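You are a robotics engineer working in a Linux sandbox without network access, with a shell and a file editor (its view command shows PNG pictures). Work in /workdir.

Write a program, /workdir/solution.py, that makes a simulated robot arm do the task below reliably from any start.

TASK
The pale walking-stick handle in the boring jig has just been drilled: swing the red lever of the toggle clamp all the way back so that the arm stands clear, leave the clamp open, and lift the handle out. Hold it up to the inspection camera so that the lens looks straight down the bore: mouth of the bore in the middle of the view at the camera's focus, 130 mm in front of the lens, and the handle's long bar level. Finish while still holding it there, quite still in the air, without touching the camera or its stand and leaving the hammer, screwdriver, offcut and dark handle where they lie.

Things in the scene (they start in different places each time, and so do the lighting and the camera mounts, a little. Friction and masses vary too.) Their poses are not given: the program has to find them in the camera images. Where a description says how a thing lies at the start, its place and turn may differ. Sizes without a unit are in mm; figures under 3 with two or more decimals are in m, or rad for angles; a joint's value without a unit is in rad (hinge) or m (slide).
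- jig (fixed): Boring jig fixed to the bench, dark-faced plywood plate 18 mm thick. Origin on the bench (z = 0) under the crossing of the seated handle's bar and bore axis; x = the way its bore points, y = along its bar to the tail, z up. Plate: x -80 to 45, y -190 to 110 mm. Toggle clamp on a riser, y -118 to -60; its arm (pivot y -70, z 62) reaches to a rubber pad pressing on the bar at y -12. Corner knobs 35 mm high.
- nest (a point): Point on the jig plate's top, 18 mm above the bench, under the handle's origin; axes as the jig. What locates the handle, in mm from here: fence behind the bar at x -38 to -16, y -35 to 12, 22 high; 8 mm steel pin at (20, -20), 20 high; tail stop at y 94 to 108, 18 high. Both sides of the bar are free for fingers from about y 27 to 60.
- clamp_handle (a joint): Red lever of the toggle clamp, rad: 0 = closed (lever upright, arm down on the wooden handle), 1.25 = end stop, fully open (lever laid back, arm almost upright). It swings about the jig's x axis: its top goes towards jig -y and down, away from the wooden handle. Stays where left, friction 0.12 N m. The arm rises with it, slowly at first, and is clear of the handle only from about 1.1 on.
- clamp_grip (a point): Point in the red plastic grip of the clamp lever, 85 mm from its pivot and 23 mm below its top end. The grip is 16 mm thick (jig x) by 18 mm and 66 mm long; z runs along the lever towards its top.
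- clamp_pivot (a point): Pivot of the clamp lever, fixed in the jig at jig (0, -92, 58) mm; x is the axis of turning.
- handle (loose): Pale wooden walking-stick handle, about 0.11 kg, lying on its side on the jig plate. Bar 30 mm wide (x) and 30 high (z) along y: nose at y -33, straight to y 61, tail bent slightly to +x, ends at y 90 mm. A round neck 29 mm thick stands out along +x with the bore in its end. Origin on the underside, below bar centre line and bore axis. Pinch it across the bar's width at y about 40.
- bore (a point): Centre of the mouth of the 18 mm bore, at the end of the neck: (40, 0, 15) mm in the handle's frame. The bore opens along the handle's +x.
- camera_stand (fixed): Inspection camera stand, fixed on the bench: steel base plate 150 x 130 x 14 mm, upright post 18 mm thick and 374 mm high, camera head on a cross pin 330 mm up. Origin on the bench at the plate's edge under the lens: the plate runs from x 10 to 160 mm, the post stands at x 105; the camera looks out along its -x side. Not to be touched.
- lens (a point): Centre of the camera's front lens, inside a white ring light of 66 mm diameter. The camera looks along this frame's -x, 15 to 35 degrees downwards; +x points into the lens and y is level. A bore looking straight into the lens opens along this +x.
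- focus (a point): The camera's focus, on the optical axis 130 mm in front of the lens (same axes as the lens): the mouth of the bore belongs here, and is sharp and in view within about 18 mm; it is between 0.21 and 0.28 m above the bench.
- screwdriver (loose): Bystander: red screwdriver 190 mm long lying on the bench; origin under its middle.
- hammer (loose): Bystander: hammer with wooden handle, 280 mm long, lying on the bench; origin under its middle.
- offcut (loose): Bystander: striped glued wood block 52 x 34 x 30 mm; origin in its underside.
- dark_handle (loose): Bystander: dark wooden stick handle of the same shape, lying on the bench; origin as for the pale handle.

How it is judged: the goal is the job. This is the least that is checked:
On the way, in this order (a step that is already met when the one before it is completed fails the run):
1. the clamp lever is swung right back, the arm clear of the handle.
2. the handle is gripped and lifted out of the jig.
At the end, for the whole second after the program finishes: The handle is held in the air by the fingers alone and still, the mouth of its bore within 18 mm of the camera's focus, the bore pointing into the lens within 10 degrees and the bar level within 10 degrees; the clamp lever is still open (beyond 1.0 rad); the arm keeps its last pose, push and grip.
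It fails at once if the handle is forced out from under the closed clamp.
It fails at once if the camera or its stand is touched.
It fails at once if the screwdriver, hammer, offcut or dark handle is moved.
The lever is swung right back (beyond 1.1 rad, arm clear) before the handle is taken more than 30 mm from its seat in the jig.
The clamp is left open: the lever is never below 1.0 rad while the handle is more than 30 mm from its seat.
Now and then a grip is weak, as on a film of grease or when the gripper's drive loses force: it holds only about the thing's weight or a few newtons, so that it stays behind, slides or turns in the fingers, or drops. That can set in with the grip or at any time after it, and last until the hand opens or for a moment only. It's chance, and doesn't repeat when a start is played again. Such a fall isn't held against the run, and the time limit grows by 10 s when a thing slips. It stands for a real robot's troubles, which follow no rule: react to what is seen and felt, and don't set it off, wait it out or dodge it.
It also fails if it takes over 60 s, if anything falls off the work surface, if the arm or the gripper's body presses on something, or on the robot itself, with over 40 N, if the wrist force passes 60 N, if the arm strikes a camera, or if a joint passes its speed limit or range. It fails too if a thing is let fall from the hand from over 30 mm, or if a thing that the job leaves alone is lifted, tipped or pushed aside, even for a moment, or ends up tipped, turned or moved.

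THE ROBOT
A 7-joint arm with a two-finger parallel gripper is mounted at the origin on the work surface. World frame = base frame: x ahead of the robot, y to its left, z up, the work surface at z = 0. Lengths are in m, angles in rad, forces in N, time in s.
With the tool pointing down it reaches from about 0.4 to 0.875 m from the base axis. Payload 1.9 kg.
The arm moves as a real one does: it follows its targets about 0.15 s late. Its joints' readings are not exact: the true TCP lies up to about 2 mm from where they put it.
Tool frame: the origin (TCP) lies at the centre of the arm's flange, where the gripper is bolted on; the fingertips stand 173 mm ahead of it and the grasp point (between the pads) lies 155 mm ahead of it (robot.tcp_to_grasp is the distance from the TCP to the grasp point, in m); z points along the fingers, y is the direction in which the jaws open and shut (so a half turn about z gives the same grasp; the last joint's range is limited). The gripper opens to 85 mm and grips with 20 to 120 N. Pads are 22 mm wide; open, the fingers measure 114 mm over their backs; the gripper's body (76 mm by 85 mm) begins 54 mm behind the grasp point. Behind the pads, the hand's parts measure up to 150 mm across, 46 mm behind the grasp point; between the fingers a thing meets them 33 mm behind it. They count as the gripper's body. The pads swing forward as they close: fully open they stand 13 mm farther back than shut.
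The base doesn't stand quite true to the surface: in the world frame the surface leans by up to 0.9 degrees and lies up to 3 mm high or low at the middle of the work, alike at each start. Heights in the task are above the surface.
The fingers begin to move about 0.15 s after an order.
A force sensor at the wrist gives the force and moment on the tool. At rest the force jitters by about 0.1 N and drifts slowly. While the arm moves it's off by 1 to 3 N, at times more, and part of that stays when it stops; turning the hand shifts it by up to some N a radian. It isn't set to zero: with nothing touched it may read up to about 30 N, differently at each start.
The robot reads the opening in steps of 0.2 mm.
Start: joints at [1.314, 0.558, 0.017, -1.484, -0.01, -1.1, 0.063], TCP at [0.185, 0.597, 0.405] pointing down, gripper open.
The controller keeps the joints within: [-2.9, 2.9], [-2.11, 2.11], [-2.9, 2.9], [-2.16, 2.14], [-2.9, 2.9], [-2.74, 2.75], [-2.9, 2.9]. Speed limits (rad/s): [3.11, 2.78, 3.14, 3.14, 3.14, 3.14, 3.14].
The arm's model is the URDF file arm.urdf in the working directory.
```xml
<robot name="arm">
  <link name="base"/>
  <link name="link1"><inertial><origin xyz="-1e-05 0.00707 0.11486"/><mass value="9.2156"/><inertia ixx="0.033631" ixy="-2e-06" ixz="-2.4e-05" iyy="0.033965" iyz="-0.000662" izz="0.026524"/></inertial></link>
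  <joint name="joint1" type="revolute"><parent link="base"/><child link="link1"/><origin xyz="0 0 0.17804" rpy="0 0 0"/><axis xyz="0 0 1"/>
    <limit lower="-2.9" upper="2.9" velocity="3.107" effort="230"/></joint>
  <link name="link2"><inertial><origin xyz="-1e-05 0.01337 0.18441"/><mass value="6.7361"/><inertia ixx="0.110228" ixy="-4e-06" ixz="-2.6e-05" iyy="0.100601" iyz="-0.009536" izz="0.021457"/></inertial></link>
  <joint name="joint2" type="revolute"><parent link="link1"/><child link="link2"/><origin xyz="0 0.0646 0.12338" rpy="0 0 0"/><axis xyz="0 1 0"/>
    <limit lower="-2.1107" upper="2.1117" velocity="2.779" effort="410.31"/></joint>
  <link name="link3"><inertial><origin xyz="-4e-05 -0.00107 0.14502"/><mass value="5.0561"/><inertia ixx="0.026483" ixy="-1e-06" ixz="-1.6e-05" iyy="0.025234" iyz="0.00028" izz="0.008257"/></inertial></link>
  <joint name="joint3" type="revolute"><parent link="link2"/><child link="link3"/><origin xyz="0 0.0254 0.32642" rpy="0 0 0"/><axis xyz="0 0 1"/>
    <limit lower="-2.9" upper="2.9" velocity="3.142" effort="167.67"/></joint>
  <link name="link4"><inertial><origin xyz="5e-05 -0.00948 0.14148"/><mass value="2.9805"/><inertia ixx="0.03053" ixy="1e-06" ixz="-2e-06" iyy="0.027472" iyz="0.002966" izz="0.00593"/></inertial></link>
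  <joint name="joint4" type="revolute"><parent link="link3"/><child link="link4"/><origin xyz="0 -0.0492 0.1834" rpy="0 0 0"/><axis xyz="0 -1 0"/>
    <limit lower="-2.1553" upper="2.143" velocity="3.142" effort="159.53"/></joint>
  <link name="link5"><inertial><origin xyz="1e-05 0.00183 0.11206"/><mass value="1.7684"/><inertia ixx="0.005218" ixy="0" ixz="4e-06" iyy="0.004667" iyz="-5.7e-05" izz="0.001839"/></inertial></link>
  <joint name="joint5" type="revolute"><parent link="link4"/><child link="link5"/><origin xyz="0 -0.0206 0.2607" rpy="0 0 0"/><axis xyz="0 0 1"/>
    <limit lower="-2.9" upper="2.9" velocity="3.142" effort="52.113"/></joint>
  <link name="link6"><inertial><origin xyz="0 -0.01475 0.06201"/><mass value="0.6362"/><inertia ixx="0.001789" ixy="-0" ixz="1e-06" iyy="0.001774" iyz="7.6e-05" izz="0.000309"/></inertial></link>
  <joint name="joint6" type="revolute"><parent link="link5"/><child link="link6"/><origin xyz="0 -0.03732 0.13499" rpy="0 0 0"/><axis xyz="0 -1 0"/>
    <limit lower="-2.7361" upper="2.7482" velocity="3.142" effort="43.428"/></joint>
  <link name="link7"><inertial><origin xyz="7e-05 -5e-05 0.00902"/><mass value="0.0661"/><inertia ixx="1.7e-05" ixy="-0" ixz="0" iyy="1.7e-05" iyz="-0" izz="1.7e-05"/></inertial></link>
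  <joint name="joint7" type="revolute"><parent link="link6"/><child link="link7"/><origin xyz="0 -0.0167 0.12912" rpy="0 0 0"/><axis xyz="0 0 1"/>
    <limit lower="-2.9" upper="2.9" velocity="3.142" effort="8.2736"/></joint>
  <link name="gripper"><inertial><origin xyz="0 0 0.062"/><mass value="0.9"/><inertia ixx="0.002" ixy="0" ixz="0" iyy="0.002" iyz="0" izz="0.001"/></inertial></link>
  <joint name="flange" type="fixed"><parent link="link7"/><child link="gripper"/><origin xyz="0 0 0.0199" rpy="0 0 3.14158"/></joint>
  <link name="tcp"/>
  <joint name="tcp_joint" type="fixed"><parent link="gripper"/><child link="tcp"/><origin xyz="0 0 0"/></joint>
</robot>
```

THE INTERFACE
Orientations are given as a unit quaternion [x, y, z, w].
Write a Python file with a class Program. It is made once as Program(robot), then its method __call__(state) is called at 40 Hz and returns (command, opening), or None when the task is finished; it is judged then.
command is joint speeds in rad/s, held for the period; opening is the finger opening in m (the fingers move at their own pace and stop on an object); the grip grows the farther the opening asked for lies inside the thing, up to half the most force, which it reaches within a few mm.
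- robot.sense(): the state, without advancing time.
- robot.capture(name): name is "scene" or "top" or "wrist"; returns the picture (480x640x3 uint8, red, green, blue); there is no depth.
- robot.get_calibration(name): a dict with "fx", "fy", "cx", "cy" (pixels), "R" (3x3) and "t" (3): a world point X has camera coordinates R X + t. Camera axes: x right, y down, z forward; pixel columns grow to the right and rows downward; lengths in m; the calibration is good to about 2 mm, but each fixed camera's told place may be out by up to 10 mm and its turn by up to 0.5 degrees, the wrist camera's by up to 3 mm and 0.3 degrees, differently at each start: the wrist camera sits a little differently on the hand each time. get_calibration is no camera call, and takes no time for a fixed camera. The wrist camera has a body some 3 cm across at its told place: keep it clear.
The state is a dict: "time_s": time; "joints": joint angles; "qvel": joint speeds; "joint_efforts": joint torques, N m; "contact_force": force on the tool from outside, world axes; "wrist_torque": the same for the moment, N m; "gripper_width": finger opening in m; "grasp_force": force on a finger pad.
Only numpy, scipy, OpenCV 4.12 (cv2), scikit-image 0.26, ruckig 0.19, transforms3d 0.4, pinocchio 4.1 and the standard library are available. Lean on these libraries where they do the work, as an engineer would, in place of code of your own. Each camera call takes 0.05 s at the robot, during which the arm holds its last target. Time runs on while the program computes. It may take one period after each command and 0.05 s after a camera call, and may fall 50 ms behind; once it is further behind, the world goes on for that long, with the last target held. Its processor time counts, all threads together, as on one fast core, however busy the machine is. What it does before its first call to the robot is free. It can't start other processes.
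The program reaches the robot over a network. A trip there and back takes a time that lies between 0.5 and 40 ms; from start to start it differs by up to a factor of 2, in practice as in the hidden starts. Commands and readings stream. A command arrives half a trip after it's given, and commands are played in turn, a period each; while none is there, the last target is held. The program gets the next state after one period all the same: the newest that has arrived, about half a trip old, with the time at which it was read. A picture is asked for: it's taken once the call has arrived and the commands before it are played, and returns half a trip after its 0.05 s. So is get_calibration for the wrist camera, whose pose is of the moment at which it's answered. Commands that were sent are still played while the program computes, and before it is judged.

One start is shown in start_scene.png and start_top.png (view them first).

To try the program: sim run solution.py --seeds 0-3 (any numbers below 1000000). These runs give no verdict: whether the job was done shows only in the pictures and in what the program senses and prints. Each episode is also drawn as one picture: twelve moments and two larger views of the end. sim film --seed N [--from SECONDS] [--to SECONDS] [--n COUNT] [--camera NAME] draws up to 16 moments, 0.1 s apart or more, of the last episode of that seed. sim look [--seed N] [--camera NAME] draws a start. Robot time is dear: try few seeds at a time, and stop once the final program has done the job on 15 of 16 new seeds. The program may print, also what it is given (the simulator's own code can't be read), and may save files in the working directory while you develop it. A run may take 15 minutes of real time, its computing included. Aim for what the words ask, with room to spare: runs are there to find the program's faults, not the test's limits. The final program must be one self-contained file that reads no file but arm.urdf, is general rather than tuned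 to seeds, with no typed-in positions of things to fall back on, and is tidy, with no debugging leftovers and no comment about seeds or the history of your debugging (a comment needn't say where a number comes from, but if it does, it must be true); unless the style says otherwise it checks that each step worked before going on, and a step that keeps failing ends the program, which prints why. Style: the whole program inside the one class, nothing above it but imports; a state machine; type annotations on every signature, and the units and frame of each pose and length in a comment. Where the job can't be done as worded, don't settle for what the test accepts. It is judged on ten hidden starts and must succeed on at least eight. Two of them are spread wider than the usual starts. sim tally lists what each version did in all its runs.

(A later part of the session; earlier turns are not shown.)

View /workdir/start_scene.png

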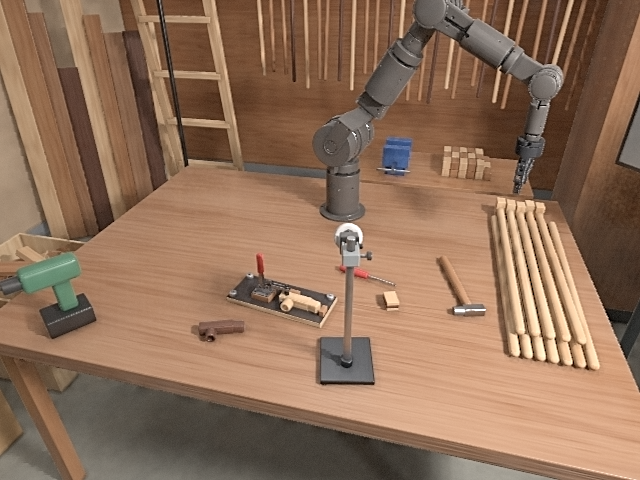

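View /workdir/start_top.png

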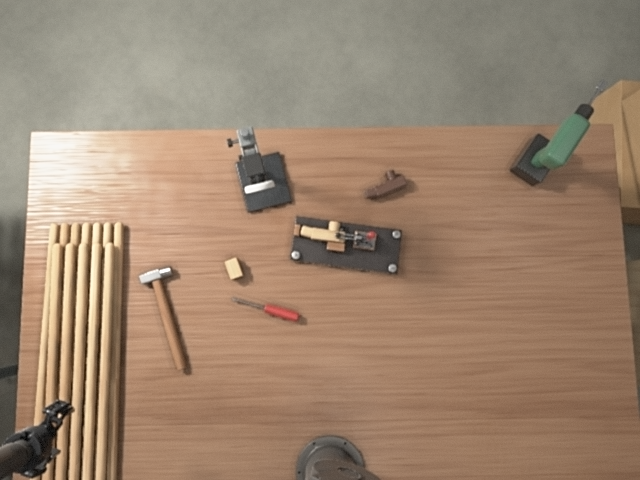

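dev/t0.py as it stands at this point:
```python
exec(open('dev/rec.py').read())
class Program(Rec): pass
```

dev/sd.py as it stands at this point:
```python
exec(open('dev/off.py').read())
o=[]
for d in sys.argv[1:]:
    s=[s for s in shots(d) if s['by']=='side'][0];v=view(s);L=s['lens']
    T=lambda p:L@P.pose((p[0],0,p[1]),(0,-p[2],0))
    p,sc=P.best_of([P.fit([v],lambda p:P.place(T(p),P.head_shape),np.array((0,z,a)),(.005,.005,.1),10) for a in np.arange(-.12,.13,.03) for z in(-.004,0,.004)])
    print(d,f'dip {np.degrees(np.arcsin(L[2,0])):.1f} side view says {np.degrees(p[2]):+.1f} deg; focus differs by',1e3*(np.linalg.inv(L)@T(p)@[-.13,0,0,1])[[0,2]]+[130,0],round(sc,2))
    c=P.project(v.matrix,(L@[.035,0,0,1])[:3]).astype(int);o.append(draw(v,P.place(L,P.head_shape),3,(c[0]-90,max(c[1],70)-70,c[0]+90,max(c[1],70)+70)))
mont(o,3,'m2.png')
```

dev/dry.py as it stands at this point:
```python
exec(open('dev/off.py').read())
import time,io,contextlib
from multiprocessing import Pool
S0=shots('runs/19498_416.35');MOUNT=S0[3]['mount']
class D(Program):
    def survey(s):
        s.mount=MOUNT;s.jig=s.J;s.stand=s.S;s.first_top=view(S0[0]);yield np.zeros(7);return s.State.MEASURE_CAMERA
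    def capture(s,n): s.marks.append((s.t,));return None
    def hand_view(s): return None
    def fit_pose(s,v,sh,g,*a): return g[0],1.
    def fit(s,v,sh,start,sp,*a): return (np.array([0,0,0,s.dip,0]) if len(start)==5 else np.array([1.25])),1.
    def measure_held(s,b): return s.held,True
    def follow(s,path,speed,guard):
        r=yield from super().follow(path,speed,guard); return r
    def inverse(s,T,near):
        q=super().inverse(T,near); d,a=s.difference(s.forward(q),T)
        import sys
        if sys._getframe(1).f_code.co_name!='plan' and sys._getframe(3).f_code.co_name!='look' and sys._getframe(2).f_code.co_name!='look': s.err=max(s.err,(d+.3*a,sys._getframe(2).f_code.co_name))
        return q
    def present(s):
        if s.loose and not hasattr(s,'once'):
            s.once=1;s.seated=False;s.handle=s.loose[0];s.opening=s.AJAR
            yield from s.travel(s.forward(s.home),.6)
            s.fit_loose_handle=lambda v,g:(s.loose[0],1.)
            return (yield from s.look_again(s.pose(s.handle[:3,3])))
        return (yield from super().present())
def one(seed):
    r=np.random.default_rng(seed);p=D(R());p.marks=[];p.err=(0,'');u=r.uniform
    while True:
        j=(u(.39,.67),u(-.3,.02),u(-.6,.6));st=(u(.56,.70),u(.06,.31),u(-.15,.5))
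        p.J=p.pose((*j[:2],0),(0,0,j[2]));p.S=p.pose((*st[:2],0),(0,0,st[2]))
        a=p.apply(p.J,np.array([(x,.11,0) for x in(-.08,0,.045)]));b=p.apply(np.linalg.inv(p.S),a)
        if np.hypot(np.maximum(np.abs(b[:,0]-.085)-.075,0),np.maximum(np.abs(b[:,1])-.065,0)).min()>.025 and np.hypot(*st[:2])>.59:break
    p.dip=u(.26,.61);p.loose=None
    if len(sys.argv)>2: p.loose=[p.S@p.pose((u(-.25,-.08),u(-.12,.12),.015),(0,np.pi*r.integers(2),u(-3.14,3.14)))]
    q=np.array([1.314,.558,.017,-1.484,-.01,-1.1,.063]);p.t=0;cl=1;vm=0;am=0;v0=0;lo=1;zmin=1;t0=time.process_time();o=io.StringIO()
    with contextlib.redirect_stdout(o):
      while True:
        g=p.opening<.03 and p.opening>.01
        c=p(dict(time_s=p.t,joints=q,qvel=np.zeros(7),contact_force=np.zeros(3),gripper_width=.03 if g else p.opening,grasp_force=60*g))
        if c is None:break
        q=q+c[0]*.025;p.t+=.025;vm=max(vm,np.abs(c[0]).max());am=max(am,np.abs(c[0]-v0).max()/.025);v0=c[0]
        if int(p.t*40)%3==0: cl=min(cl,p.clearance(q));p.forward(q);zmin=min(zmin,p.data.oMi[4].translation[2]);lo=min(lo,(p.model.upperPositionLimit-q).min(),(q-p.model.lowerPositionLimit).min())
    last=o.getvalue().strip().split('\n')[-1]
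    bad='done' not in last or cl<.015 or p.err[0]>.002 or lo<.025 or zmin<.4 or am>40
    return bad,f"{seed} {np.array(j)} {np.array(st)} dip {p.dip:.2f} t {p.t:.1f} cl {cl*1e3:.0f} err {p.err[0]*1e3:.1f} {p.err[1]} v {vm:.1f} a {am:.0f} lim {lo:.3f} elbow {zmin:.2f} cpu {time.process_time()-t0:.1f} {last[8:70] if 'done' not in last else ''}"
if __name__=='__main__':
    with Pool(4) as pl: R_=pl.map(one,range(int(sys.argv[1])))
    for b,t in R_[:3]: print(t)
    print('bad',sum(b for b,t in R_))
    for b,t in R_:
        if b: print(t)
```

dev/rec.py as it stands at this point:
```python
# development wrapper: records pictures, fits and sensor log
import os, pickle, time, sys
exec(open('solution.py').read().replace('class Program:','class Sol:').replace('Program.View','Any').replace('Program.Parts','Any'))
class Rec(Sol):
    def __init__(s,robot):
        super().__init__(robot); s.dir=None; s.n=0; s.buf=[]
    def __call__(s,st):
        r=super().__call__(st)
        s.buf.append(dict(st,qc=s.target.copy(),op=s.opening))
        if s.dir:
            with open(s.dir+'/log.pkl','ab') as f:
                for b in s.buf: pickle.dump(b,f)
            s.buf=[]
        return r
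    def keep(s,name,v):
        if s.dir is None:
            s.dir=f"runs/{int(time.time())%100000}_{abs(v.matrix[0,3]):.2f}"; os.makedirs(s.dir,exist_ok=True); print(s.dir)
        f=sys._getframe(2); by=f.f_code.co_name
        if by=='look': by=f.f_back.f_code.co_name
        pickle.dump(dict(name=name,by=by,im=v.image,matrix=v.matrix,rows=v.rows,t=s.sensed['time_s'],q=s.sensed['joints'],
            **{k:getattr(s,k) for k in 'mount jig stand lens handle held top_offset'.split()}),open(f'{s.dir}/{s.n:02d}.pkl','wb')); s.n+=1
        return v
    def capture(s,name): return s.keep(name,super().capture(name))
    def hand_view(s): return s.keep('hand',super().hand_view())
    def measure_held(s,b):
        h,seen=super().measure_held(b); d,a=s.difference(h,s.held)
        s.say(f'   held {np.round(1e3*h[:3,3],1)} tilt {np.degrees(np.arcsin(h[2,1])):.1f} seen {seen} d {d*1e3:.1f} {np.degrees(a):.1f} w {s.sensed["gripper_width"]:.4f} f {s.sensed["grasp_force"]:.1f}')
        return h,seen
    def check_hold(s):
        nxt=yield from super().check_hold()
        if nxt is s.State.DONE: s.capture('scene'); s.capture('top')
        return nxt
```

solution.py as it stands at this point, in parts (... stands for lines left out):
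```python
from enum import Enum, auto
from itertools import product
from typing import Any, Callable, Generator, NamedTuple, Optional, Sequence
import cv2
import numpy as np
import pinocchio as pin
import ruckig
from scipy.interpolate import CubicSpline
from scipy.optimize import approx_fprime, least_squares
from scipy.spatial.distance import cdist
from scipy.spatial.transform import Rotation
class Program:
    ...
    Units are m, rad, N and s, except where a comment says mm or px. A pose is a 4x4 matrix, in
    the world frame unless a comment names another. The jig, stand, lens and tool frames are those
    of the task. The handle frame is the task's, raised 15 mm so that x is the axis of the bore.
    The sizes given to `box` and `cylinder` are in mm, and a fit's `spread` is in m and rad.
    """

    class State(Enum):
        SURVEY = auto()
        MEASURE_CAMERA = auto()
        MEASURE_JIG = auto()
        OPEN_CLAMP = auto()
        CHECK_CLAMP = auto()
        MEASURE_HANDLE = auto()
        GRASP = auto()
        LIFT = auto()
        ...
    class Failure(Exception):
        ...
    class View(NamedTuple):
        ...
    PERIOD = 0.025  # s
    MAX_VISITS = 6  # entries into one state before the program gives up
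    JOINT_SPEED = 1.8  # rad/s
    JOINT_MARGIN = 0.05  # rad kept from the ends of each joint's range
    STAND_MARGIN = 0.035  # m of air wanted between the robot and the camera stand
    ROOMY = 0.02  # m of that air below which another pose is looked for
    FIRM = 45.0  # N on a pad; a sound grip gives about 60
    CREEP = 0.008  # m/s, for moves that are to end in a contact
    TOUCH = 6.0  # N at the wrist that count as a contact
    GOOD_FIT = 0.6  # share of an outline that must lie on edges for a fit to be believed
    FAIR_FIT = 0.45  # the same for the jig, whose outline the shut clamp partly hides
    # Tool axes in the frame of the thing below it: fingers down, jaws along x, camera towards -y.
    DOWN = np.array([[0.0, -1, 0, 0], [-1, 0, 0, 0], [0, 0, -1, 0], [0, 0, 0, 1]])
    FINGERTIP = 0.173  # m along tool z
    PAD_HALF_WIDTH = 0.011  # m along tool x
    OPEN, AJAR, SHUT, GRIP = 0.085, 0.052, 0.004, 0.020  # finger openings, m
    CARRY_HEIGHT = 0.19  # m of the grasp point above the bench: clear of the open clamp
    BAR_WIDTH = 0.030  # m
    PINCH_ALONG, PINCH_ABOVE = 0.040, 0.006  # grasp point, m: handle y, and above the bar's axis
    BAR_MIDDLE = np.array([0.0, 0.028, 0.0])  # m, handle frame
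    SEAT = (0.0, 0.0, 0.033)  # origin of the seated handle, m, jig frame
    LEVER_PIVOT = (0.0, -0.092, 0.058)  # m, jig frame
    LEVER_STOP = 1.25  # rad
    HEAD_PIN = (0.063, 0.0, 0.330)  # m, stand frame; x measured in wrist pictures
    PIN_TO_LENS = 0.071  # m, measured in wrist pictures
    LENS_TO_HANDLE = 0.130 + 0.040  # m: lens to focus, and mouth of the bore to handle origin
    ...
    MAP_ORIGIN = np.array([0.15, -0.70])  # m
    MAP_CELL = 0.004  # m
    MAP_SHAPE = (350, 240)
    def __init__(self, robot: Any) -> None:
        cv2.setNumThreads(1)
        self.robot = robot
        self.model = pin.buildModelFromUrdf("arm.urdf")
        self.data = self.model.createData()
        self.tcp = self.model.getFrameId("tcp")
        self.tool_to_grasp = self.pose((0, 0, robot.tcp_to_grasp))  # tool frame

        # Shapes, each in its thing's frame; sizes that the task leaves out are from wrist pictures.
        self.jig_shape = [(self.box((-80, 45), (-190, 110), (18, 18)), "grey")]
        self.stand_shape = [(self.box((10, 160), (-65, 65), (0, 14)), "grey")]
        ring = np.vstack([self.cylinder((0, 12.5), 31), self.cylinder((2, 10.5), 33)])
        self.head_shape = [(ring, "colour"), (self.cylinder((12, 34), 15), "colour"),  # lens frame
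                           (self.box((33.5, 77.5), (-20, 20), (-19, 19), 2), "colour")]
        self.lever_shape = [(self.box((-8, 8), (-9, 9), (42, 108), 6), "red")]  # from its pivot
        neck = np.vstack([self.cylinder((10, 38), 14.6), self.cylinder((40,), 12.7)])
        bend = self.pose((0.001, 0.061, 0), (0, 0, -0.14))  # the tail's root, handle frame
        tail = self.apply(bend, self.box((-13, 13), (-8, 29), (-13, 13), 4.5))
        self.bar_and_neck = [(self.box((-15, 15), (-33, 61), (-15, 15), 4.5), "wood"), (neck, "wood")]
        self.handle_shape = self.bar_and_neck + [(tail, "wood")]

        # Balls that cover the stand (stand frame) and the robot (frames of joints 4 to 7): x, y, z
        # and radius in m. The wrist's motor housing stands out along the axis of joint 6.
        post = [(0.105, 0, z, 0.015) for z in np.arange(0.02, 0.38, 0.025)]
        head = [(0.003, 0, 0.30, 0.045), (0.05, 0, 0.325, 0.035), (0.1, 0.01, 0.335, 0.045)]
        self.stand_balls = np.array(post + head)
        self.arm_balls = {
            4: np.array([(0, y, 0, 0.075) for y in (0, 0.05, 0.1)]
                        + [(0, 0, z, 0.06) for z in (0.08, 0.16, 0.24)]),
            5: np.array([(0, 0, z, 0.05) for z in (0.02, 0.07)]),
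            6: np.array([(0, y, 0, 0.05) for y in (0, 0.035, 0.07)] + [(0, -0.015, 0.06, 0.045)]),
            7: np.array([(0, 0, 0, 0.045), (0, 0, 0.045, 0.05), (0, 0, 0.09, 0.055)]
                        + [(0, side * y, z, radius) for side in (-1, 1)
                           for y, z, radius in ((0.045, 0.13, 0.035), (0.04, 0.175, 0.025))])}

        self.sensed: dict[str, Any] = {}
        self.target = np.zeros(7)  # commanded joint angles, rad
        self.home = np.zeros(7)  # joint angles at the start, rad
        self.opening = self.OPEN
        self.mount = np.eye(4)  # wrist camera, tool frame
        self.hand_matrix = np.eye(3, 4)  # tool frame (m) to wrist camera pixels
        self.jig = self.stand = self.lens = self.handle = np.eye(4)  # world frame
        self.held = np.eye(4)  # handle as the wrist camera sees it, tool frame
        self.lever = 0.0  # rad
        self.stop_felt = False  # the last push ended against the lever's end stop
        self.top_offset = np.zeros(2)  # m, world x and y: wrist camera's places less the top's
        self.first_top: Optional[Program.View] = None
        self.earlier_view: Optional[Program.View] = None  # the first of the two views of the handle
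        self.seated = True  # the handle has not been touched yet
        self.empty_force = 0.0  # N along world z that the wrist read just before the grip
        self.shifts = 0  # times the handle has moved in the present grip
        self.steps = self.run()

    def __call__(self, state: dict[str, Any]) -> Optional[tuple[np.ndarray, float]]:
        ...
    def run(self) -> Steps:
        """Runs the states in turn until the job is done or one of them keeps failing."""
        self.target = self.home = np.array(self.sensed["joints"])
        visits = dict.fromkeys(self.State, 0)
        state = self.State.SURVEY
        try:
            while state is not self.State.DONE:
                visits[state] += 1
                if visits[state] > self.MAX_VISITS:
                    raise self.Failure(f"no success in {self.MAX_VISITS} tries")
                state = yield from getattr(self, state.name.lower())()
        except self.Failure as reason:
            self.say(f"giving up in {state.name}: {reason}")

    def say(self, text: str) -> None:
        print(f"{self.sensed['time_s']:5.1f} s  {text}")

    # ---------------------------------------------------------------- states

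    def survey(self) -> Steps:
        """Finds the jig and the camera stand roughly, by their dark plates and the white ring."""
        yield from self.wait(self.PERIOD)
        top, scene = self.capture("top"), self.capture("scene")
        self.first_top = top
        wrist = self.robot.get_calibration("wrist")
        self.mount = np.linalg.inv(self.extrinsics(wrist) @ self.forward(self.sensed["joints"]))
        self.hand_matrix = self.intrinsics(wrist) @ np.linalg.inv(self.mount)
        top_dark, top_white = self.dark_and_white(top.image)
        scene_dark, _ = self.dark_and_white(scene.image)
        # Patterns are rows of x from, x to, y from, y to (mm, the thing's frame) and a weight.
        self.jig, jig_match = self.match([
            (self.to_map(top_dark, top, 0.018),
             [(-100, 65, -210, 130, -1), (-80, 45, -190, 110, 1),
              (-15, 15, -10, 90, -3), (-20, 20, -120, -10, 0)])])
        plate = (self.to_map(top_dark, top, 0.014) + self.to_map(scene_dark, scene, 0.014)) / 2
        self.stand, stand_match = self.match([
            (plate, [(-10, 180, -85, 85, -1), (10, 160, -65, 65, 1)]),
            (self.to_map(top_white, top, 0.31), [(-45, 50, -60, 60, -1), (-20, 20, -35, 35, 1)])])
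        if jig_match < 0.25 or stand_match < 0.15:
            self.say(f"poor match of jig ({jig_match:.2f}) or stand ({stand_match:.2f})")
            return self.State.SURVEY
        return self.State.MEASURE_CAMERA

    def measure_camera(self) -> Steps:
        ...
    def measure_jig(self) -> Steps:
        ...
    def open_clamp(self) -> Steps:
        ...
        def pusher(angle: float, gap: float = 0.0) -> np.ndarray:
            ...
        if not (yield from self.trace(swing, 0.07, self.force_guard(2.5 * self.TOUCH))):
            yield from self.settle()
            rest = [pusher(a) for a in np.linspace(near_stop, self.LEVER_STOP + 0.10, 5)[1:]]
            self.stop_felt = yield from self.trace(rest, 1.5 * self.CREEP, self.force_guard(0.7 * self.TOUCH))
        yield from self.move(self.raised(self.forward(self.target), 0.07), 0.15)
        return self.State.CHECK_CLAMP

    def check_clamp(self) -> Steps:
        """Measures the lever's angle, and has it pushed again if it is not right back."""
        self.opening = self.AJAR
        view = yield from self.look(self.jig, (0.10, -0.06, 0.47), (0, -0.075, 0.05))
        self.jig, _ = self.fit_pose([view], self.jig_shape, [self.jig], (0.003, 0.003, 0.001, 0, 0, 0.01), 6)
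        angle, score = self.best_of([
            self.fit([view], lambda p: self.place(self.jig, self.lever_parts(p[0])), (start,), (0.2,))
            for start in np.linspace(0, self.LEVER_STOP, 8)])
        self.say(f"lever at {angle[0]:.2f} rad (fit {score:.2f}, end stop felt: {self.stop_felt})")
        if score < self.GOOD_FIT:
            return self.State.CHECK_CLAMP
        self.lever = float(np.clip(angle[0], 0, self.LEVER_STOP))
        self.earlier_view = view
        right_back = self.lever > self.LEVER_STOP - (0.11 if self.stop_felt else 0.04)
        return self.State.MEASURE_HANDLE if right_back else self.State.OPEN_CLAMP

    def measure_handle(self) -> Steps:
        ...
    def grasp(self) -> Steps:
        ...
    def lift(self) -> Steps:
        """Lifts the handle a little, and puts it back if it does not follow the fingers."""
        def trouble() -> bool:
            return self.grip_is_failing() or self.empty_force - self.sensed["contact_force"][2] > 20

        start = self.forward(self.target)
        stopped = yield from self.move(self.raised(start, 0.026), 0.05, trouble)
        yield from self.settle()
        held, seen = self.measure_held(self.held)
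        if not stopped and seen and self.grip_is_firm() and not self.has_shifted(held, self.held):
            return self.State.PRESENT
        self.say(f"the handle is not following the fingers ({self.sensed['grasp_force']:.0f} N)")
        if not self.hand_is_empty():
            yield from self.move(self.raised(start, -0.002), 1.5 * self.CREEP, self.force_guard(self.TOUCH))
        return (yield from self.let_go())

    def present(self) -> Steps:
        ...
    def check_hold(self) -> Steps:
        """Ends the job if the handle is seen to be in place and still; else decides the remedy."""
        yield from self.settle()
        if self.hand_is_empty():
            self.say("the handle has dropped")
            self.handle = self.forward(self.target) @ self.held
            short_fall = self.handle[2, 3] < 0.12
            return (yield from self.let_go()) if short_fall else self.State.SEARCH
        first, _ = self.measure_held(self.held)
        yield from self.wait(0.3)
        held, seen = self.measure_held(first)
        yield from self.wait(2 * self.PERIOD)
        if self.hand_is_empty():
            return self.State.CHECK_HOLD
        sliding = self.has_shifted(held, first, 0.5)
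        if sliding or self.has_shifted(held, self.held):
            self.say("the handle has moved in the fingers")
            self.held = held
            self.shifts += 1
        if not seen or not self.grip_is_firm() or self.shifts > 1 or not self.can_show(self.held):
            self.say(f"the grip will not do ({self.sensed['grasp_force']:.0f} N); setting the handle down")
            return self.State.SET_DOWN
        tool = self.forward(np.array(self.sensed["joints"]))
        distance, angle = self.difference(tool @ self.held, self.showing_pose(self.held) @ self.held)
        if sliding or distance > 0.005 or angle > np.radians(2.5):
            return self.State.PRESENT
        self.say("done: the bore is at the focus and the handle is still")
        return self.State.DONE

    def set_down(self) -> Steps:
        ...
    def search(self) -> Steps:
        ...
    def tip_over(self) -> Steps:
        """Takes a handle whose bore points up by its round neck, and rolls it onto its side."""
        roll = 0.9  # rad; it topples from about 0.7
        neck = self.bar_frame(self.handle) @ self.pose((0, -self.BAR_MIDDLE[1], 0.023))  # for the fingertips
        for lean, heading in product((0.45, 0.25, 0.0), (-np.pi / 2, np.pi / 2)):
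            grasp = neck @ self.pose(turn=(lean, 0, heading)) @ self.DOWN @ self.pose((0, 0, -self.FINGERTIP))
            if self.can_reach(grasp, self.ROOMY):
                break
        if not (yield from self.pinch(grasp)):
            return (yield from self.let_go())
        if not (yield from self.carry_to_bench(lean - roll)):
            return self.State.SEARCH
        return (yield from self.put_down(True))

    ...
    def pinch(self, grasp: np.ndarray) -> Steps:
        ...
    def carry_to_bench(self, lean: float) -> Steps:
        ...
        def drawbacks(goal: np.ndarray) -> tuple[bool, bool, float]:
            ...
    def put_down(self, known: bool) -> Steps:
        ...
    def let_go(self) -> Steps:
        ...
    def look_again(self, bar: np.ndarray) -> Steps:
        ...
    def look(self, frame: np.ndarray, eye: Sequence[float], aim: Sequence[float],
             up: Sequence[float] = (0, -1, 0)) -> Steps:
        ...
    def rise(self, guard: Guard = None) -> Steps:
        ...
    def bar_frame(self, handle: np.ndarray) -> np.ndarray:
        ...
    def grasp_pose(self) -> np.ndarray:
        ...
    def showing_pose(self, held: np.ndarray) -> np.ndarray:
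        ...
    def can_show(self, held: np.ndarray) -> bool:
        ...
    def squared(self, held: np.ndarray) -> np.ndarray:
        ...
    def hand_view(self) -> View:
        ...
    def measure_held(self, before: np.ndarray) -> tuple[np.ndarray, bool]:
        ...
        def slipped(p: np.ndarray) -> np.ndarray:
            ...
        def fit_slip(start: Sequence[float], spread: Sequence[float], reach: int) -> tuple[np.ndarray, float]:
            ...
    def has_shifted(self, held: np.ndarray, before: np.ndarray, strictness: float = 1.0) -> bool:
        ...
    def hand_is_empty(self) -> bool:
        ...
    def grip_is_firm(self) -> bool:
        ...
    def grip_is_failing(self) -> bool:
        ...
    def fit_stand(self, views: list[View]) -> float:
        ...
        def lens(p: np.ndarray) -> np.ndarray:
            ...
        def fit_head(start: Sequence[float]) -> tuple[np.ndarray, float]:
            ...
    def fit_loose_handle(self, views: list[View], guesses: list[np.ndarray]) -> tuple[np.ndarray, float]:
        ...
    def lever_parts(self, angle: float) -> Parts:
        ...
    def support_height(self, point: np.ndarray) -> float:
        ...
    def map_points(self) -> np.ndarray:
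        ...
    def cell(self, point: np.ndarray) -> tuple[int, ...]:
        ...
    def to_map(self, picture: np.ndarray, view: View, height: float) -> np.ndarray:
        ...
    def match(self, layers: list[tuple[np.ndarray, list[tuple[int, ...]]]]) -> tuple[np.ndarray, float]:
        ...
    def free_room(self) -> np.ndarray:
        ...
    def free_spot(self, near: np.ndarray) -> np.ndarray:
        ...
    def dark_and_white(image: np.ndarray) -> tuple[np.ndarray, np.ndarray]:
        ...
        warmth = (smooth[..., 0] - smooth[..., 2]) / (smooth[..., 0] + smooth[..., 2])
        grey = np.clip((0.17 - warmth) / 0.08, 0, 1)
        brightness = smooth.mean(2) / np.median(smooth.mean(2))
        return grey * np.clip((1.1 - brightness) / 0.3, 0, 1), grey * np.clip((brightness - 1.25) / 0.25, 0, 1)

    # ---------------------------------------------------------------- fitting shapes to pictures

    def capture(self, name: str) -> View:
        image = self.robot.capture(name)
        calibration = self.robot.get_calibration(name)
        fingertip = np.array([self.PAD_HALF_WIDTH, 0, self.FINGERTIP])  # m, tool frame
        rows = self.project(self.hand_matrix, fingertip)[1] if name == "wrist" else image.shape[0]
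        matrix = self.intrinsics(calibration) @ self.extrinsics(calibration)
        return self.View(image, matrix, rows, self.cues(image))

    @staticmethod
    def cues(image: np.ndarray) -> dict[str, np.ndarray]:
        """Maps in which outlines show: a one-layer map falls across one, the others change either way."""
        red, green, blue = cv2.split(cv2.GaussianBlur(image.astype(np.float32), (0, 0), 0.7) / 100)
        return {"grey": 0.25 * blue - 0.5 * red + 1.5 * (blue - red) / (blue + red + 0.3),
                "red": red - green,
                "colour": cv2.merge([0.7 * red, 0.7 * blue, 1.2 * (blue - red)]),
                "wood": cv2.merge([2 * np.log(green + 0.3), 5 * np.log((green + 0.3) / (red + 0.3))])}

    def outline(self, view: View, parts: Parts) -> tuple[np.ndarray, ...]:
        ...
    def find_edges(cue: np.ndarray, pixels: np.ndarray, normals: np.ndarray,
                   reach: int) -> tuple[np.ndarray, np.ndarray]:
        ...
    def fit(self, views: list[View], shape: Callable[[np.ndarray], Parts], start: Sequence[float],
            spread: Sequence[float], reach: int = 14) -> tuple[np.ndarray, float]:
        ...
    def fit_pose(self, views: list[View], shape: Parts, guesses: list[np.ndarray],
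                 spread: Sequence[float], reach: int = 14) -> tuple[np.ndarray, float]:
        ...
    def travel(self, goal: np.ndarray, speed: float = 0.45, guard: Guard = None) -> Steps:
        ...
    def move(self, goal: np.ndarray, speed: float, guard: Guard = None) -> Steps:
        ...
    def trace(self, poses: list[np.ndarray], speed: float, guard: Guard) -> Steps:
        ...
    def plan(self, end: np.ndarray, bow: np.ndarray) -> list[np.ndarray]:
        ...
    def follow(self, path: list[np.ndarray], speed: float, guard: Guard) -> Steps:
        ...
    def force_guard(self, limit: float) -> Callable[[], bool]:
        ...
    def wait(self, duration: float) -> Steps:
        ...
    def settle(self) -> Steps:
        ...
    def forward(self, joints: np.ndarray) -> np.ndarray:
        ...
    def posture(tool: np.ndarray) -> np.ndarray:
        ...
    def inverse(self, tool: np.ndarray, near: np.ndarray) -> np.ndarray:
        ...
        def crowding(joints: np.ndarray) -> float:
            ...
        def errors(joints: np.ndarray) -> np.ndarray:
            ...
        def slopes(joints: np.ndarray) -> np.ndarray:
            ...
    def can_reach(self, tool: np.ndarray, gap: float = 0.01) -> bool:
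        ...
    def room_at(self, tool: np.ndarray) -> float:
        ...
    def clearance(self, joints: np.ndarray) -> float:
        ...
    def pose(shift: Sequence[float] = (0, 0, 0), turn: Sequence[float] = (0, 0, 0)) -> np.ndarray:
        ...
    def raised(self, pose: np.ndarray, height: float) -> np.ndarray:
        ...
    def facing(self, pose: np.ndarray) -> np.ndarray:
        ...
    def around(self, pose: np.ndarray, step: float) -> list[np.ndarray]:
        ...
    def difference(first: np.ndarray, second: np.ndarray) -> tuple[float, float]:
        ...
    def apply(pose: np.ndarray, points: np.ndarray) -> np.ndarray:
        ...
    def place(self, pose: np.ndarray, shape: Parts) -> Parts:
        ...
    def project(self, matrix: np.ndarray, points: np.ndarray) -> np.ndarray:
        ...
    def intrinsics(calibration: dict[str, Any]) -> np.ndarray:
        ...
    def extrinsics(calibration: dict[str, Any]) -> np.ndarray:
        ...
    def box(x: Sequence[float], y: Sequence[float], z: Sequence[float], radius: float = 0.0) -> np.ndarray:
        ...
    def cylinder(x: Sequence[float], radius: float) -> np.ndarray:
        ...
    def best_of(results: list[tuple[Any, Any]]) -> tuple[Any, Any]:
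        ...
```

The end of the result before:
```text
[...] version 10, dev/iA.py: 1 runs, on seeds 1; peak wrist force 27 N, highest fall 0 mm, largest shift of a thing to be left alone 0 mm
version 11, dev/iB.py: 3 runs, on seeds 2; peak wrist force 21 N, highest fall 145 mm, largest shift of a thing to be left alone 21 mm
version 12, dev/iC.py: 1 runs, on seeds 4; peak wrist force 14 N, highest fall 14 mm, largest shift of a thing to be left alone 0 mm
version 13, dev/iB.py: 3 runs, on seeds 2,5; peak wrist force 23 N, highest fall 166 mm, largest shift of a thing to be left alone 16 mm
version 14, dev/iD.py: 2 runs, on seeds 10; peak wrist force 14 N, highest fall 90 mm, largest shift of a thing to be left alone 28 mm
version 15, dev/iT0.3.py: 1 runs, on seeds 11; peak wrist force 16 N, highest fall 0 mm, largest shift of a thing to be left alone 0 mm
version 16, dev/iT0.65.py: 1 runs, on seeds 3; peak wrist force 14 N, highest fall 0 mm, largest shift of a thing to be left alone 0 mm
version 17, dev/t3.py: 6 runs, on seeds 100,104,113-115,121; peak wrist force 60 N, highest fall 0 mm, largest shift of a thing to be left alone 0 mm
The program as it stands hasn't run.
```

```bash
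cd /workdir && cat > dev/p5.py <<'E'
import pickle,numpy as np
class Program:
    def __init__(s,r): s.r=r;s.n=0
    def __call__(s,st):
        s.n+=1
        if s.n<2: return np.zeros(7),.085
        t=s.r.get_calibration('top');im=s.r.capture('wrist');c=s.r.get_calibration('wrist')
        K=np.array([[t['fx'],0,t['cx']]]);k=abs((K@np.array(t['t']))[0])
        pickle.dump(dict(im=im,c=c,q=st['joints'],w=st['gripper_width']),open(f'dev/w_{k:.2f}.pkl','wb'));print(k)
E
sim run dev/p5.py --seeds 0-11 2>&1 | tail -40; sim run dev/p5.py --seeds 100,104,113,114,115,121 2>&1 | tail -20; sim tally --help
```

```text
  peaks (forces smoothed over 0.04 s; joint_speed as a share of its limit): {'wrist_N': 0.1, 'joint_speed': 0.0}
  printed:
    422.9397914835124
seed 6: ran (1.38 s)
  peaks (forces smoothed over 0.04 s; joint_speed as a share of its limit): {'wrist_N': 0.1, 'joint_speed': 0.0}
  printed:
    414.0714412254675
seed 7: ran (1.38 s)
  peaks (forces smoothed over 0.04 s; joint_speed as a share of its limit): {'wrist_N': 0.1, 'joint_speed': 0.0}
  printed:
    415.38971120709977
seed 8: ran (1.38 s)
  peaks (forces smoothed over 0.04 s; joint_speed as a share of its limit): {'wrist_N': 0.1, 'joint_speed': 0.0}
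  printed:
    408.97808745274995
seed 9: ran (1.39 s)
  peaks (forces smoothed over 0.04 s; joint_speed as a share of its limit): {'wrist_N': 0.1, 'joint_speed': 0.0}
  printed:
    431.7569766356301
seed 10: ran (1.38 s)
  peaks (forces smoothed over 0.04 s; joint_speed as a share of its limit): {'wrist_N': 0.1, 'joint_speed': 0.0}
  printed:
    421.6733079417805
seed 11: ran (1.38 s)
  peaks (forces smoothed over 0.04 s; joint_speed as a share of its limit): {'wrist_N': 0.1, 'joint_speed': 0.0}
  printed:
    435.8620488785761
seed 0 drawn, picture: /workdir/pics/film_77_0.png
seed 1 drawn, picture: /workdir/pics/film_77_1.png
seed 2 drawn, picture: /workdir/pics/film_77_2.png
seed 3 drawn, picture: /workdir/pics/film_77_3.png
seed 4 drawn, picture: /workdir/pics/film_77_4.png
seed 5 drawn, picture: /workdir/pics/film_77_5.png
seed 6 drawn, picture: /workdir/pics/film_77_6.png
seed 7 drawn, picture: /workdir/pics/film_77_7.png
seed 8 drawn, picture: /workdir/pics/film_77_8.png
seed 9 drawn, picture: /workdir/pics/film_77_9.png
seed 10 drawn, picture: /workdir/pics/film_77_10.png
seed 11 drawn, picture: /workdir/pics/film_77_11.png
12 run
    437.4992980433407
seed 114: ran (1.38 s)
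  peaks (forces smoothed over 0.04 s; joint_speed as a share of its limit): {'wrist_N': 0.1, 'joint_speed': 0.0}
  printed:
    417.1088044269633
seed 115: ran (1.38 s)
  peaks (forces smoothed over 0.04 s; joint_speed as a share of its limit): {'wrist_N': 0.1, 'joint_speed': 0.0}
  printed:
    424.6703118572535
seed 121: ran (1.38 s)
  peaks (forces smoothed over 0.04 s; joint_speed as a share of its limit): {'wrist_N': 0.1, 'joint_speed': 0.0}
  printed:
    418.65480215833395
seed 100 drawn, picture: /workdir/pics/film_83_100.png
seed 104 drawn, picture: /workdir/pics/film_83_104.png
seed 113 drawn, picture: /workdir/pics/film_83_113.png
seed 114 drawn, picture: /workdir/pics/film_83_114.png
seed 115 drawn, picture: /workdir/pics/film_83_115.png
seed 121 drawn, picture: /workdir/pics/film_83_121.png
6 run
usage: sim tally [-h] [program]

positional arguments:
  program

options:
  -h, --help  show this help message and exit
```

```bash
cd /workdir && cat > dev/pad2.py <<'E'
exec(open('dev/off.py').read())
import time
o=[];rows=[]
for f in sorted(glob.glob('dev/w_*.pkl')):
    w=pickle.load(open(f,'rb'));key=f[6:-4]
    mount=np.linalg.inv(P.extrinsics(w['c'])@P.forward(np.array(w['q'])));M=P.intrinsics(w['c'])@np.linalg.inv(mount)
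    v=P.View(w['im'],M,P.project(M,np.array([-.011,0,.150]))[1],P.cues(w['im']))
    pads=[(P.box((-11,11),(k*42.7,k*49.7),(110,159.3)),'colour') for k in(-1,1)]
    t0=time.process_time()
    T,sc=P.fit_pose([v],pads,P.around(np.eye(4),.0015),(.002,.002,.002,0,0,0),6);t0=time.process_time()-t0
    dz=hy=np.nan
    for d in sorted(glob.glob('runs/2*'+key))[:1]:
        L=log(d);S=shots(d);c=[i for i,s in enumerate(S) if s['by']=='check_clamp']
        t=S[c[0]]['t'];z=min((P.forward(l['joints'])@[0,0,.173,1])[2] for l in L if t-5<l['time_s']<t)
        dz=1e3*S[c[0]]['jig'][2,3]-(1e3*z-94.9);h=[s for s in S if s['by']=='measure_held'];hy=1e3*h[0]['held'][1,3] if h else np.nan
    print(key,1e3*T[:3,3],f'{sc:.2f} hy {hy:.1f} dz {dz:.1f} cpu {t0:.2f}',1e3*mount[:3,3],w['w']);rows.append([*1e3*T[:3,3],hy,dz,*1e3*mount[:3,3]])
    if len(o)<5: o.append(draw(v,P.place(T,pads),3,(140,280,510,400)))
rows=np.array(rows);print(np.nanmean(rows,0),np.nanstd(rows,0));ok=~np.isnan(rows[:,3]);print(np.corrcoef(rows[ok].T));mont(o,1)
E
python dev/pad2.py
```

View /workdir/m1.png

```text
408.98 [-0.38 -0.35 -0.68] 0.85 hy -0.2 dz 1.0 cpu 0.03 [ 79.06 -14.79  30.88] 0.085409
414.07 [ 0.55  1.66 -2.09] 0.80 hy 1.4 dz 0.9 cpu 0.03 [ 79.06 -14.78  30.87] 0.085409
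415.39 [ 0.43 -0.07 -0.94] 0.83 hy 0.5 dz -0.5 cpu 0.03 [ 79.06 -14.78  30.87] 0.085409
416.26 [-2.12  1.14 -0.3 ] 0.89 hy 1.0 dz -0.9 cpu 0.03 [ 79.06 -14.79  30.88] 0.085409
416.35 [-0.91  1.63 -0.54] 0.81 hy nan dz nan cpu 0.03 [ 79.06 -14.78  30.92] 0.085409
416.90 [-1.1  -0.06 -0.93] 0.85 hy 0.1 dz -1.0 cpu 0.03 [ 79.06 -14.79  30.88] 0.085409
417.11 [-0.73  0.82  0.71] 0.89 hy 0.6 dz -1.4 cpu 0.03 [ 79.06 -14.78  30.88] 0.085409
418.65 [ 1.58  2.29 -1.04] 0.86 hy 2.7 dz -0.8 cpu 0.03 [ 79.06 -14.78  30.88] 0.085409
418.67 [-1.61  0.37 -0.46] 0.90 hy 0.5 dz -0.4 cpu 0.03 [ 79.06 -14.79  30.82] 0.085409
421.67 [-1.37 -1.    0.19] 0.84 hy -0.5 dz -0.9 cpu 0.03 [ 79.06 -14.78  30.87] 0.085409
422.94 [2.47 1.43 0.54] 0.86 hy 1.3 dz -2.1 cpu 0.03 [ 79.07 -14.79  30.93] 0.085409
424.67 [1.35 0.66 2.  ] 0.90 hy nan dz -3.5 cpu 0.03 [ 79.06 -14.79  30.93] 0.085409
426.13 [0.16 0.67 1.79] 0.83 hy 1.0 dz -1.8 cpu 0.03 [ 79.05 -14.78  30.82] 0.085409
431.72 [ 0.64  0.93 -1.14] 0.85 hy 0.9 dz 0.1 cpu 0.03 [ 79.06 -14.78  30.92] 0.085409
431.76 [ 0.31  1.97 -0.72] 0.86 hy 1.8 dz -1.6 cpu 0.03 [ 79.05 -14.78  30.83] 0.085409
433.10 [-0.68 -1.24 -0.65] 0.81 hy -0.7 dz 0.5 cpu 0.03 [ 79.06 -14.78  30.93] 0.085409
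435.86 [-2.1   1.61  0.36] 0.86 hy 1.0 dz -1.4 cpu 0.03 [ 79.06 -14.79  30.88] 0.085409
437.50 [ 2.89  0.84 -0.35] 0.81 hy 0.9 dz -0.7 cpu 0.03 [ 79.06 -14.79  30.88] 0.085409
[ -0.03   0.74  -0.24   0.76  -0.84  79.06 -14.79  30.88] [1.42 0.96 1.   0.82 1.08 0.   0.   0.03]
[[ 1.    0.34 -0.12  0.47 -0.08  0.18 -0.07  0.27]
 [ 0.34  1.   -0.08  0.95 -0.37 -0.16  0.08 -0.18]
 [-0.12 -0.08  1.   -0.12 -0.7  -0.15  0.1  -0.23]
 [ 0.47  0.95 -0.12  1.   -0.36 -0.22  0.18 -0.19]
 [-0.08 -0.37 -0.7  -0.36  1.    0.28 -0.16  0.27]
 [ 0.18 -0.16 -0.15 -0.22  0.28  1.   -0.57  0.93]
 [-0.07  0.08  0.1   0.18 -0.16 -0.57  1.   -0.37]
 [ 0.27 -0.18 -0.23 -0.19  0.27  0.93 -0.37  1.  ]]
```

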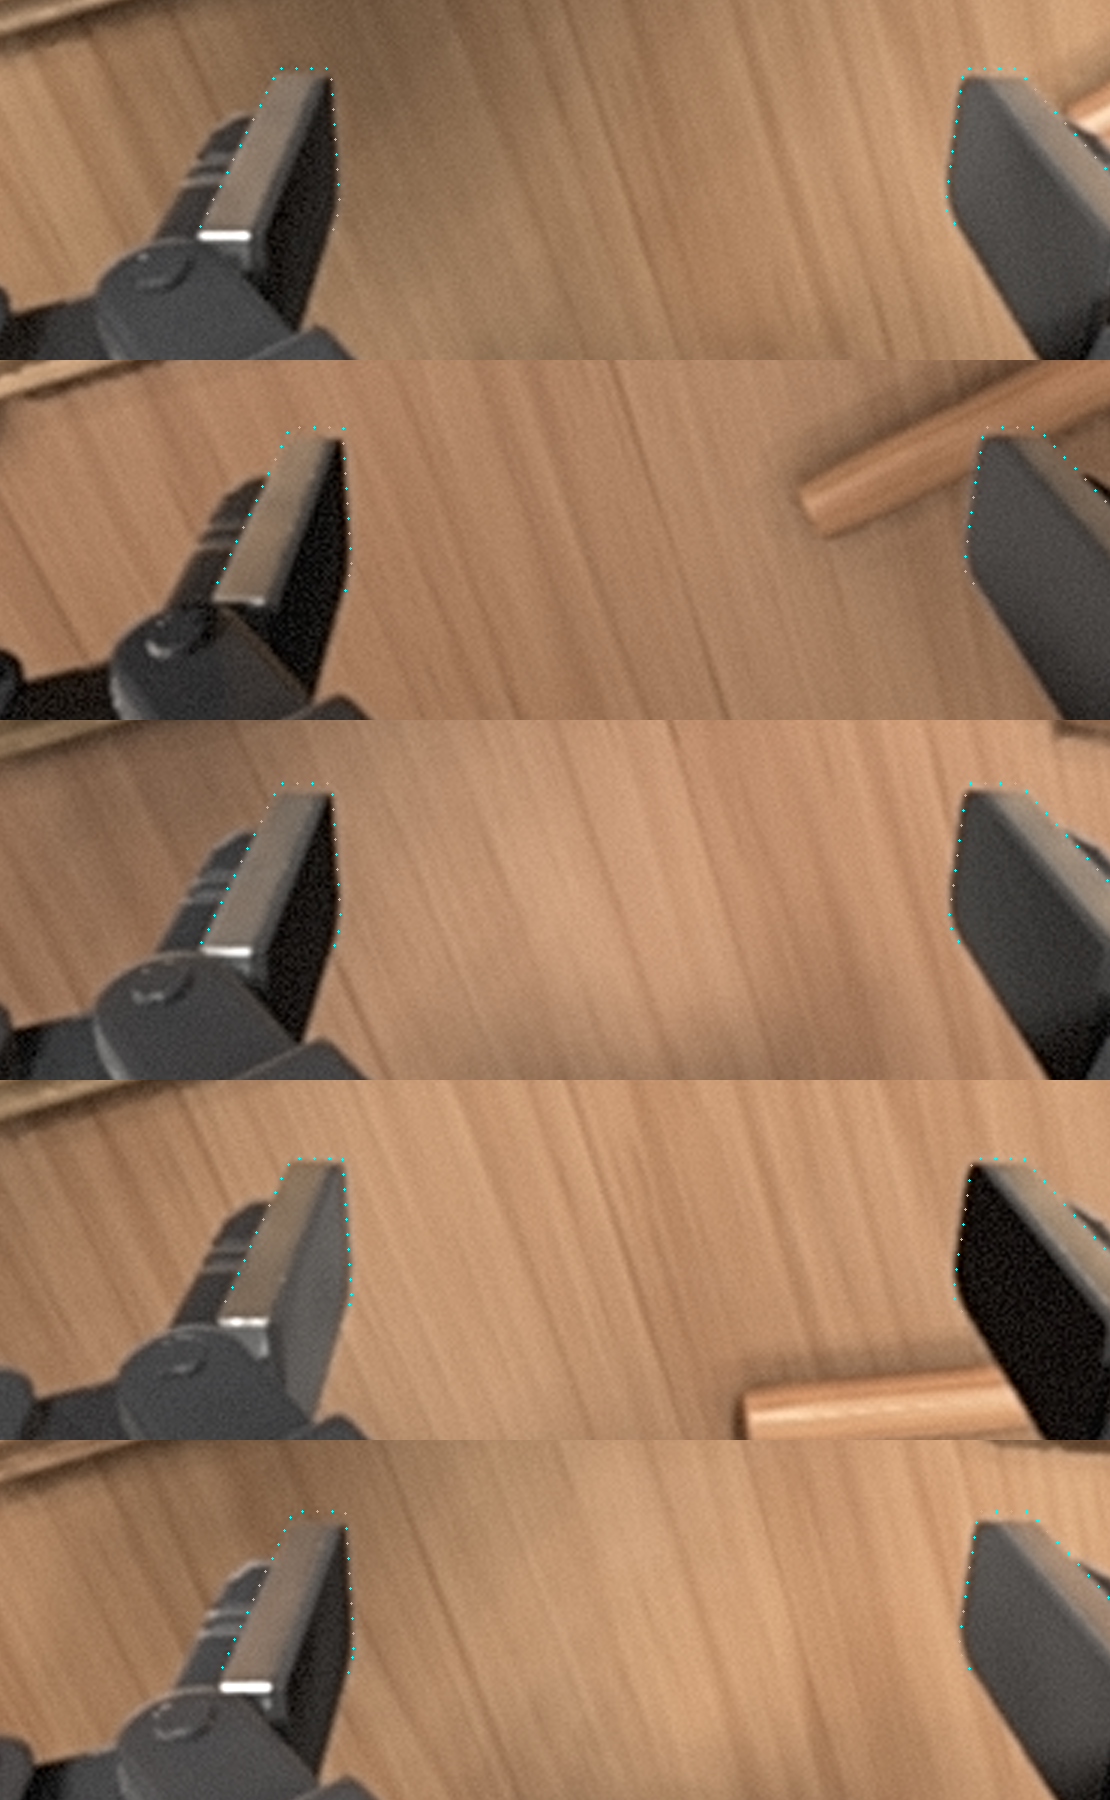

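```bash
cd /workdir && cat > dev/pad3.py <<'E'
exec(open('dev/off.py').read())
rows=[]
for f in sorted(glob.glob('dev/w_*.pkl')):
    w=pickle.load(open(f,'rb'))
    mount=np.linalg.inv(P.extrinsics(w['c'])@P.forward(np.array(w['q'])));M=P.intrinsics(w['c'])@np.linalg.inv(mount)
    v=P.View(w['im'],M,P.project(M,np.array([-.011,0,.150]))[1],P.cues(w['im']))
    def sh(p): return P.place(P.pose(p[:3]/1e3),[(P.box((-11,11),(k*42.7,k*(42.7+p[3])),(110,p[4])),'colour') for k in(-1,1)])
    p,sc=P.best_of([P.fit([v],sh,np.array([a,b,0,7,158]),(2,2,2,1,3),6) for a in(-1.5,0,1.5) for b in(-1.5,0,1.5)])
    print(f,p,round(sc,2));rows.append(p)
print(np.mean(rows,0),np.std(rows,0))
E
python dev/pad3.py
```

```text
dev/w_408.98.pkl [ -0.95  -0.26   0.11   7.48 158.25] 0.96
dev/w_414.07.pkl [ -0.02   1.73  -0.39   7.32 157.13] 0.89
dev/w_415.39.pkl [ -0.16   0.    -0.04   7.45 157.91] 0.94
dev/w_416.26.pkl [ -2.39   1.27   0.25   7.39 158.56] 0.94
dev/w_416.35.pkl [ -1.76   1.82   0.04   7.36 158.09] 0.89
dev/w_416.90.pkl [ -1.57   0.02   0.02   7.39 158.04] 0.98
dev/w_417.11.pkl [ -0.86   0.87   0.63   7.19 159.42] 0.89
dev/w_418.65.pkl [  1.83   2.67  -0.15   7.37 157.65] 0.85
dev/w_418.67.pkl [ -1.88   0.39   0.24   7.22 158.55] 0.94
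dev/w_421.67.pkl [ -1.74  -0.94   0.42   7.33 158.94] 0.82
dev/w_422.94.pkl [  1.8    1.53   0.62   7.54 159.38] 0.9
dev/w_424.67.pkl [  0.83   0.51   1.15   7.19 160.59] 0.92
dev/w_426.13.pkl [  0.29   0.98   0.92   7.51 160.07] 0.91
dev/w_431.72.pkl [ -0.03   1.05  -0.12   7.48 157.73] 0.97
dev/w_431.76.pkl [ -0.52   2.11   0.11   7.63 158.26] 0.96
dev/w_433.10.pkl [ -1.45  -1.16   0.17   7.52 158.38] 0.93
dev/w_435.86.pkl [ -2.57   1.67   0.5    7.42 159.14] 0.91
dev/w_437.50.pkl [  2.28   1.05   0.26   7.63 158.58] 0.9
[ -0.49   0.85   0.26   7.41 158.59] [1.43 1.01 0.38 0.13 0.85]
```

```bash
cd /workdir && cp solution.py dev/sol_v17.py && cat > /tmp/e.py <<'E'
exec(open('dev/ed.py').read())
rep('''        SURVEY = auto()
''','''        CALIBRATE = auto()
        SURVEY = auto()
''')
rep("        state = self.State.SURVEY\n","        state = self.State.CALIBRATE\n")
rep("PINCH_ALONG, PINCH_ABOVE = 0.040, 0.006","PINCH_ALONG, PINCH_ABOVE = 0.040, 0.009")
rep('''        self.handle_shape = self.bar_and_neck + [(tail, "wood")]
''','''        self.handle_shape = self.bar_and_neck + [(tail, "wood")]
        self.open_pads = [(self.box((-11, 11), (side * 42.7, side * 50.1), (110, 158.5)), "colour")  # tool frame
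                          for side in (-1, 1)]
''')
rep('''        self.hand_matrix = np.eye(3, 4)  # tool frame (m) to wrist camera pixels
''','''        self.told_mount = np.eye(4)  # the same as the robot tells it
        self.hand_matrix = np.eye(3, 4)  # tool frame (m) to wrist camera pixels
''')
rep('''    def survey(self) -> Steps:
''','''    def calibrate(self) -> Steps:
        """Corrects the wrist camera's told place on the hand by where it sees the open pads."""
        yield from self.wait(self.PERIOD)
        wrist = self.robot.get_calibration("wrist")
        self.told_mount = np.linalg.inv(self.extrinsics(wrist) @ self.forward(self.sensed["joints"]))
        self.hand_matrix = self.intrinsics(wrist) @ np.linalg.inv(self.told_mount)
        view = self.hand_view(-self.PAD_HALF_WIDTH)
        shift, score = self.fit_pose([view], self.open_pads, self.around(np.eye(4), 0.0015),
                                     (0.002, 0.002, 0.002, 0, 0, 0), 6)
        if score < self.GOOD_FIT:
            self.say("the pads are not seen clearly; the wrist camera's place is taken as told")
            shift = np.eye(4)
        self.mount, self.hand_matrix = np.linalg.inv(shift) @ self.told_mount, self.hand_matrix @ shift
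        return self.State.SURVEY

    def survey(self) -> Steps:
''')
rep('''        wrist = self.robot.get_calibration("wrist")
        self.mount = np.linalg.inv(self.extrinsics(wrist) @ self.forward(self.sensed["joints"]))
        self.hand_matrix = self.intrinsics(wrist) @ np.linalg.inv(self.mount)
''','')
method('hand_view','''
    def hand_view(self, depth: float = -0.035) -> View:
        """A wrist view whose matrix takes points in the tool frame.

        It is used down to tool x = `depth` (m) between the pads; beyond the default lie the knuckles.
        """
        image = self.robot.capture("wrist")
        rows = self.project(self.hand_matrix, np.array([depth, 0, 0.15]))[1]
        return self.View(image, self.hand_matrix, rows, self.cues(image))
''')
method('capture','''
    def capture(self, name: str) -> View:
        """A view whose matrix takes points in the world frame."""
        image = self.robot.capture(name)
        calibration = self.robot.get_calibration(name)
        if name != "wrist":
            matrix = self.intrinsics(calibration) @ self.extrinsics(calibration)
            return self.View(image, matrix, image.shape[0], self.cues(image))
        fingertip = np.array([self.PAD_HALF_WIDTH, 0, self.FINGERTIP])  # m, tool frame
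        matrix = self.hand_matrix @ self.told_mount @ self.extrinsics(calibration)
        return self.View(image, matrix, self.project(self.hand_matrix, fingertip)[1], self.cues(image))
''')
rep("self.pose((0, -self.BAR_MIDDLE[1], 0.023))","self.pose((0, -self.BAR_MIDDLE[1], 0.025))")
save()
E
python /tmp/e.py
sed -i 's/    def hand_view(s): return s.keep(.hand.,super().hand_view())/    def hand_view(s,*a): return s.keep("hand",super().hand_view(*a)) if not a else super().hand_view(*a)/' dev/rec.py
sed -i 's/^    def survey(s):/    def calibrate(s):/; s/def hand_view(s)/def hand_view(s,*a)/' dev/dry.py
sim run dev/t0.py --seeds 115,121 2>&1 | tail -50
```

```text
seed 115: ran (26.92 s, 1.94 s of it while the program computed)
  peaks (forces smoothed over 0.04 s; joint_speed as a share of its limit): {'wrist_N': 13.19, 'joint_speed': 0.57}
  printed:
    runs/21309_424.67
      5.1 s  camera dips 23.6 deg (fit 0.90)
      7.0 s  jig at [ 0.543 -0.089 -0.   ] m (fit 0.90)
     15.0 s  lever at 1.21 rad (fit 1.00, end stop felt: True)
     16.5 s  handle at [ 0.543 -0.088  0.033] m (fit 0.92)
     21.7 s     held [3.970e+01 1.000e-01 1.638e+02] tilt 0.1 seen True d 0.2 0.0 w 0.0290 f 61.3
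     24.8 s     held [3.950e+01 1.000e-01 1.643e+02] tilt -0.0 seen True d 0.8 0.1 w 0.0290 f 61.3
     25.3 s     held [3.940e+01 1.000e-01 1.646e+02] tilt 0.0 seen True d 1.1 0.0 w 0.0290 f 61.3
     25.5 s  done: the bore is at the focus and the handle is still
seed 121: ran (37.93 s, 2.21 s of it while the program computed)
  peaks (forces smoothed over 0.04 s; joint_speed as a share of its limit): {'wrist_N': 28.03, 'joint_speed': 0.57}
  printed:
    runs/21310_418.65
      5.0 s  camera dips 33.9 deg (fit 0.88)
      7.0 s  jig at [ 0.618 -0.167 -0.   ] m (fit 0.91)
     15.1 s  lever at 1.24 rad (fit 1.00, end stop felt: True)
     16.5 s  handle at [ 0.619 -0.167  0.033] m (fit 0.97)
     21.4 s     held [ 40.    0.6 167.2] tilt -2.6 seen True d 3.2 2.6 w 0.0288 f 65.3
     21.4 s  the handle is not following the fingers (65 N)
     26.7 s  handle at [ 0.621 -0.168  0.034] m (fit 0.97)
     33.0 s     held [ 39.5   0.9 165.3] tilt 0.0 seen True d 0.4 0.0 w 0.0290 f 59.3
     35.9 s     held [ 39.2   0.9 165.6] tilt -0.1 seen True d 0.7 0.1 w 0.0290 f 59.3
     36.3 s     held [ 39.2   0.9 166. ] tilt -0.1 seen True d 1.1 0.2 w 0.0290 f 59.3
     36.5 s  done: the bore is at the focus and the handle is still
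seed 115 drawn, picture: /workdir/pics/film_85_115.png
seed 121 drawn, picture: /workdir/pics/film_85_121.png
2 run
```

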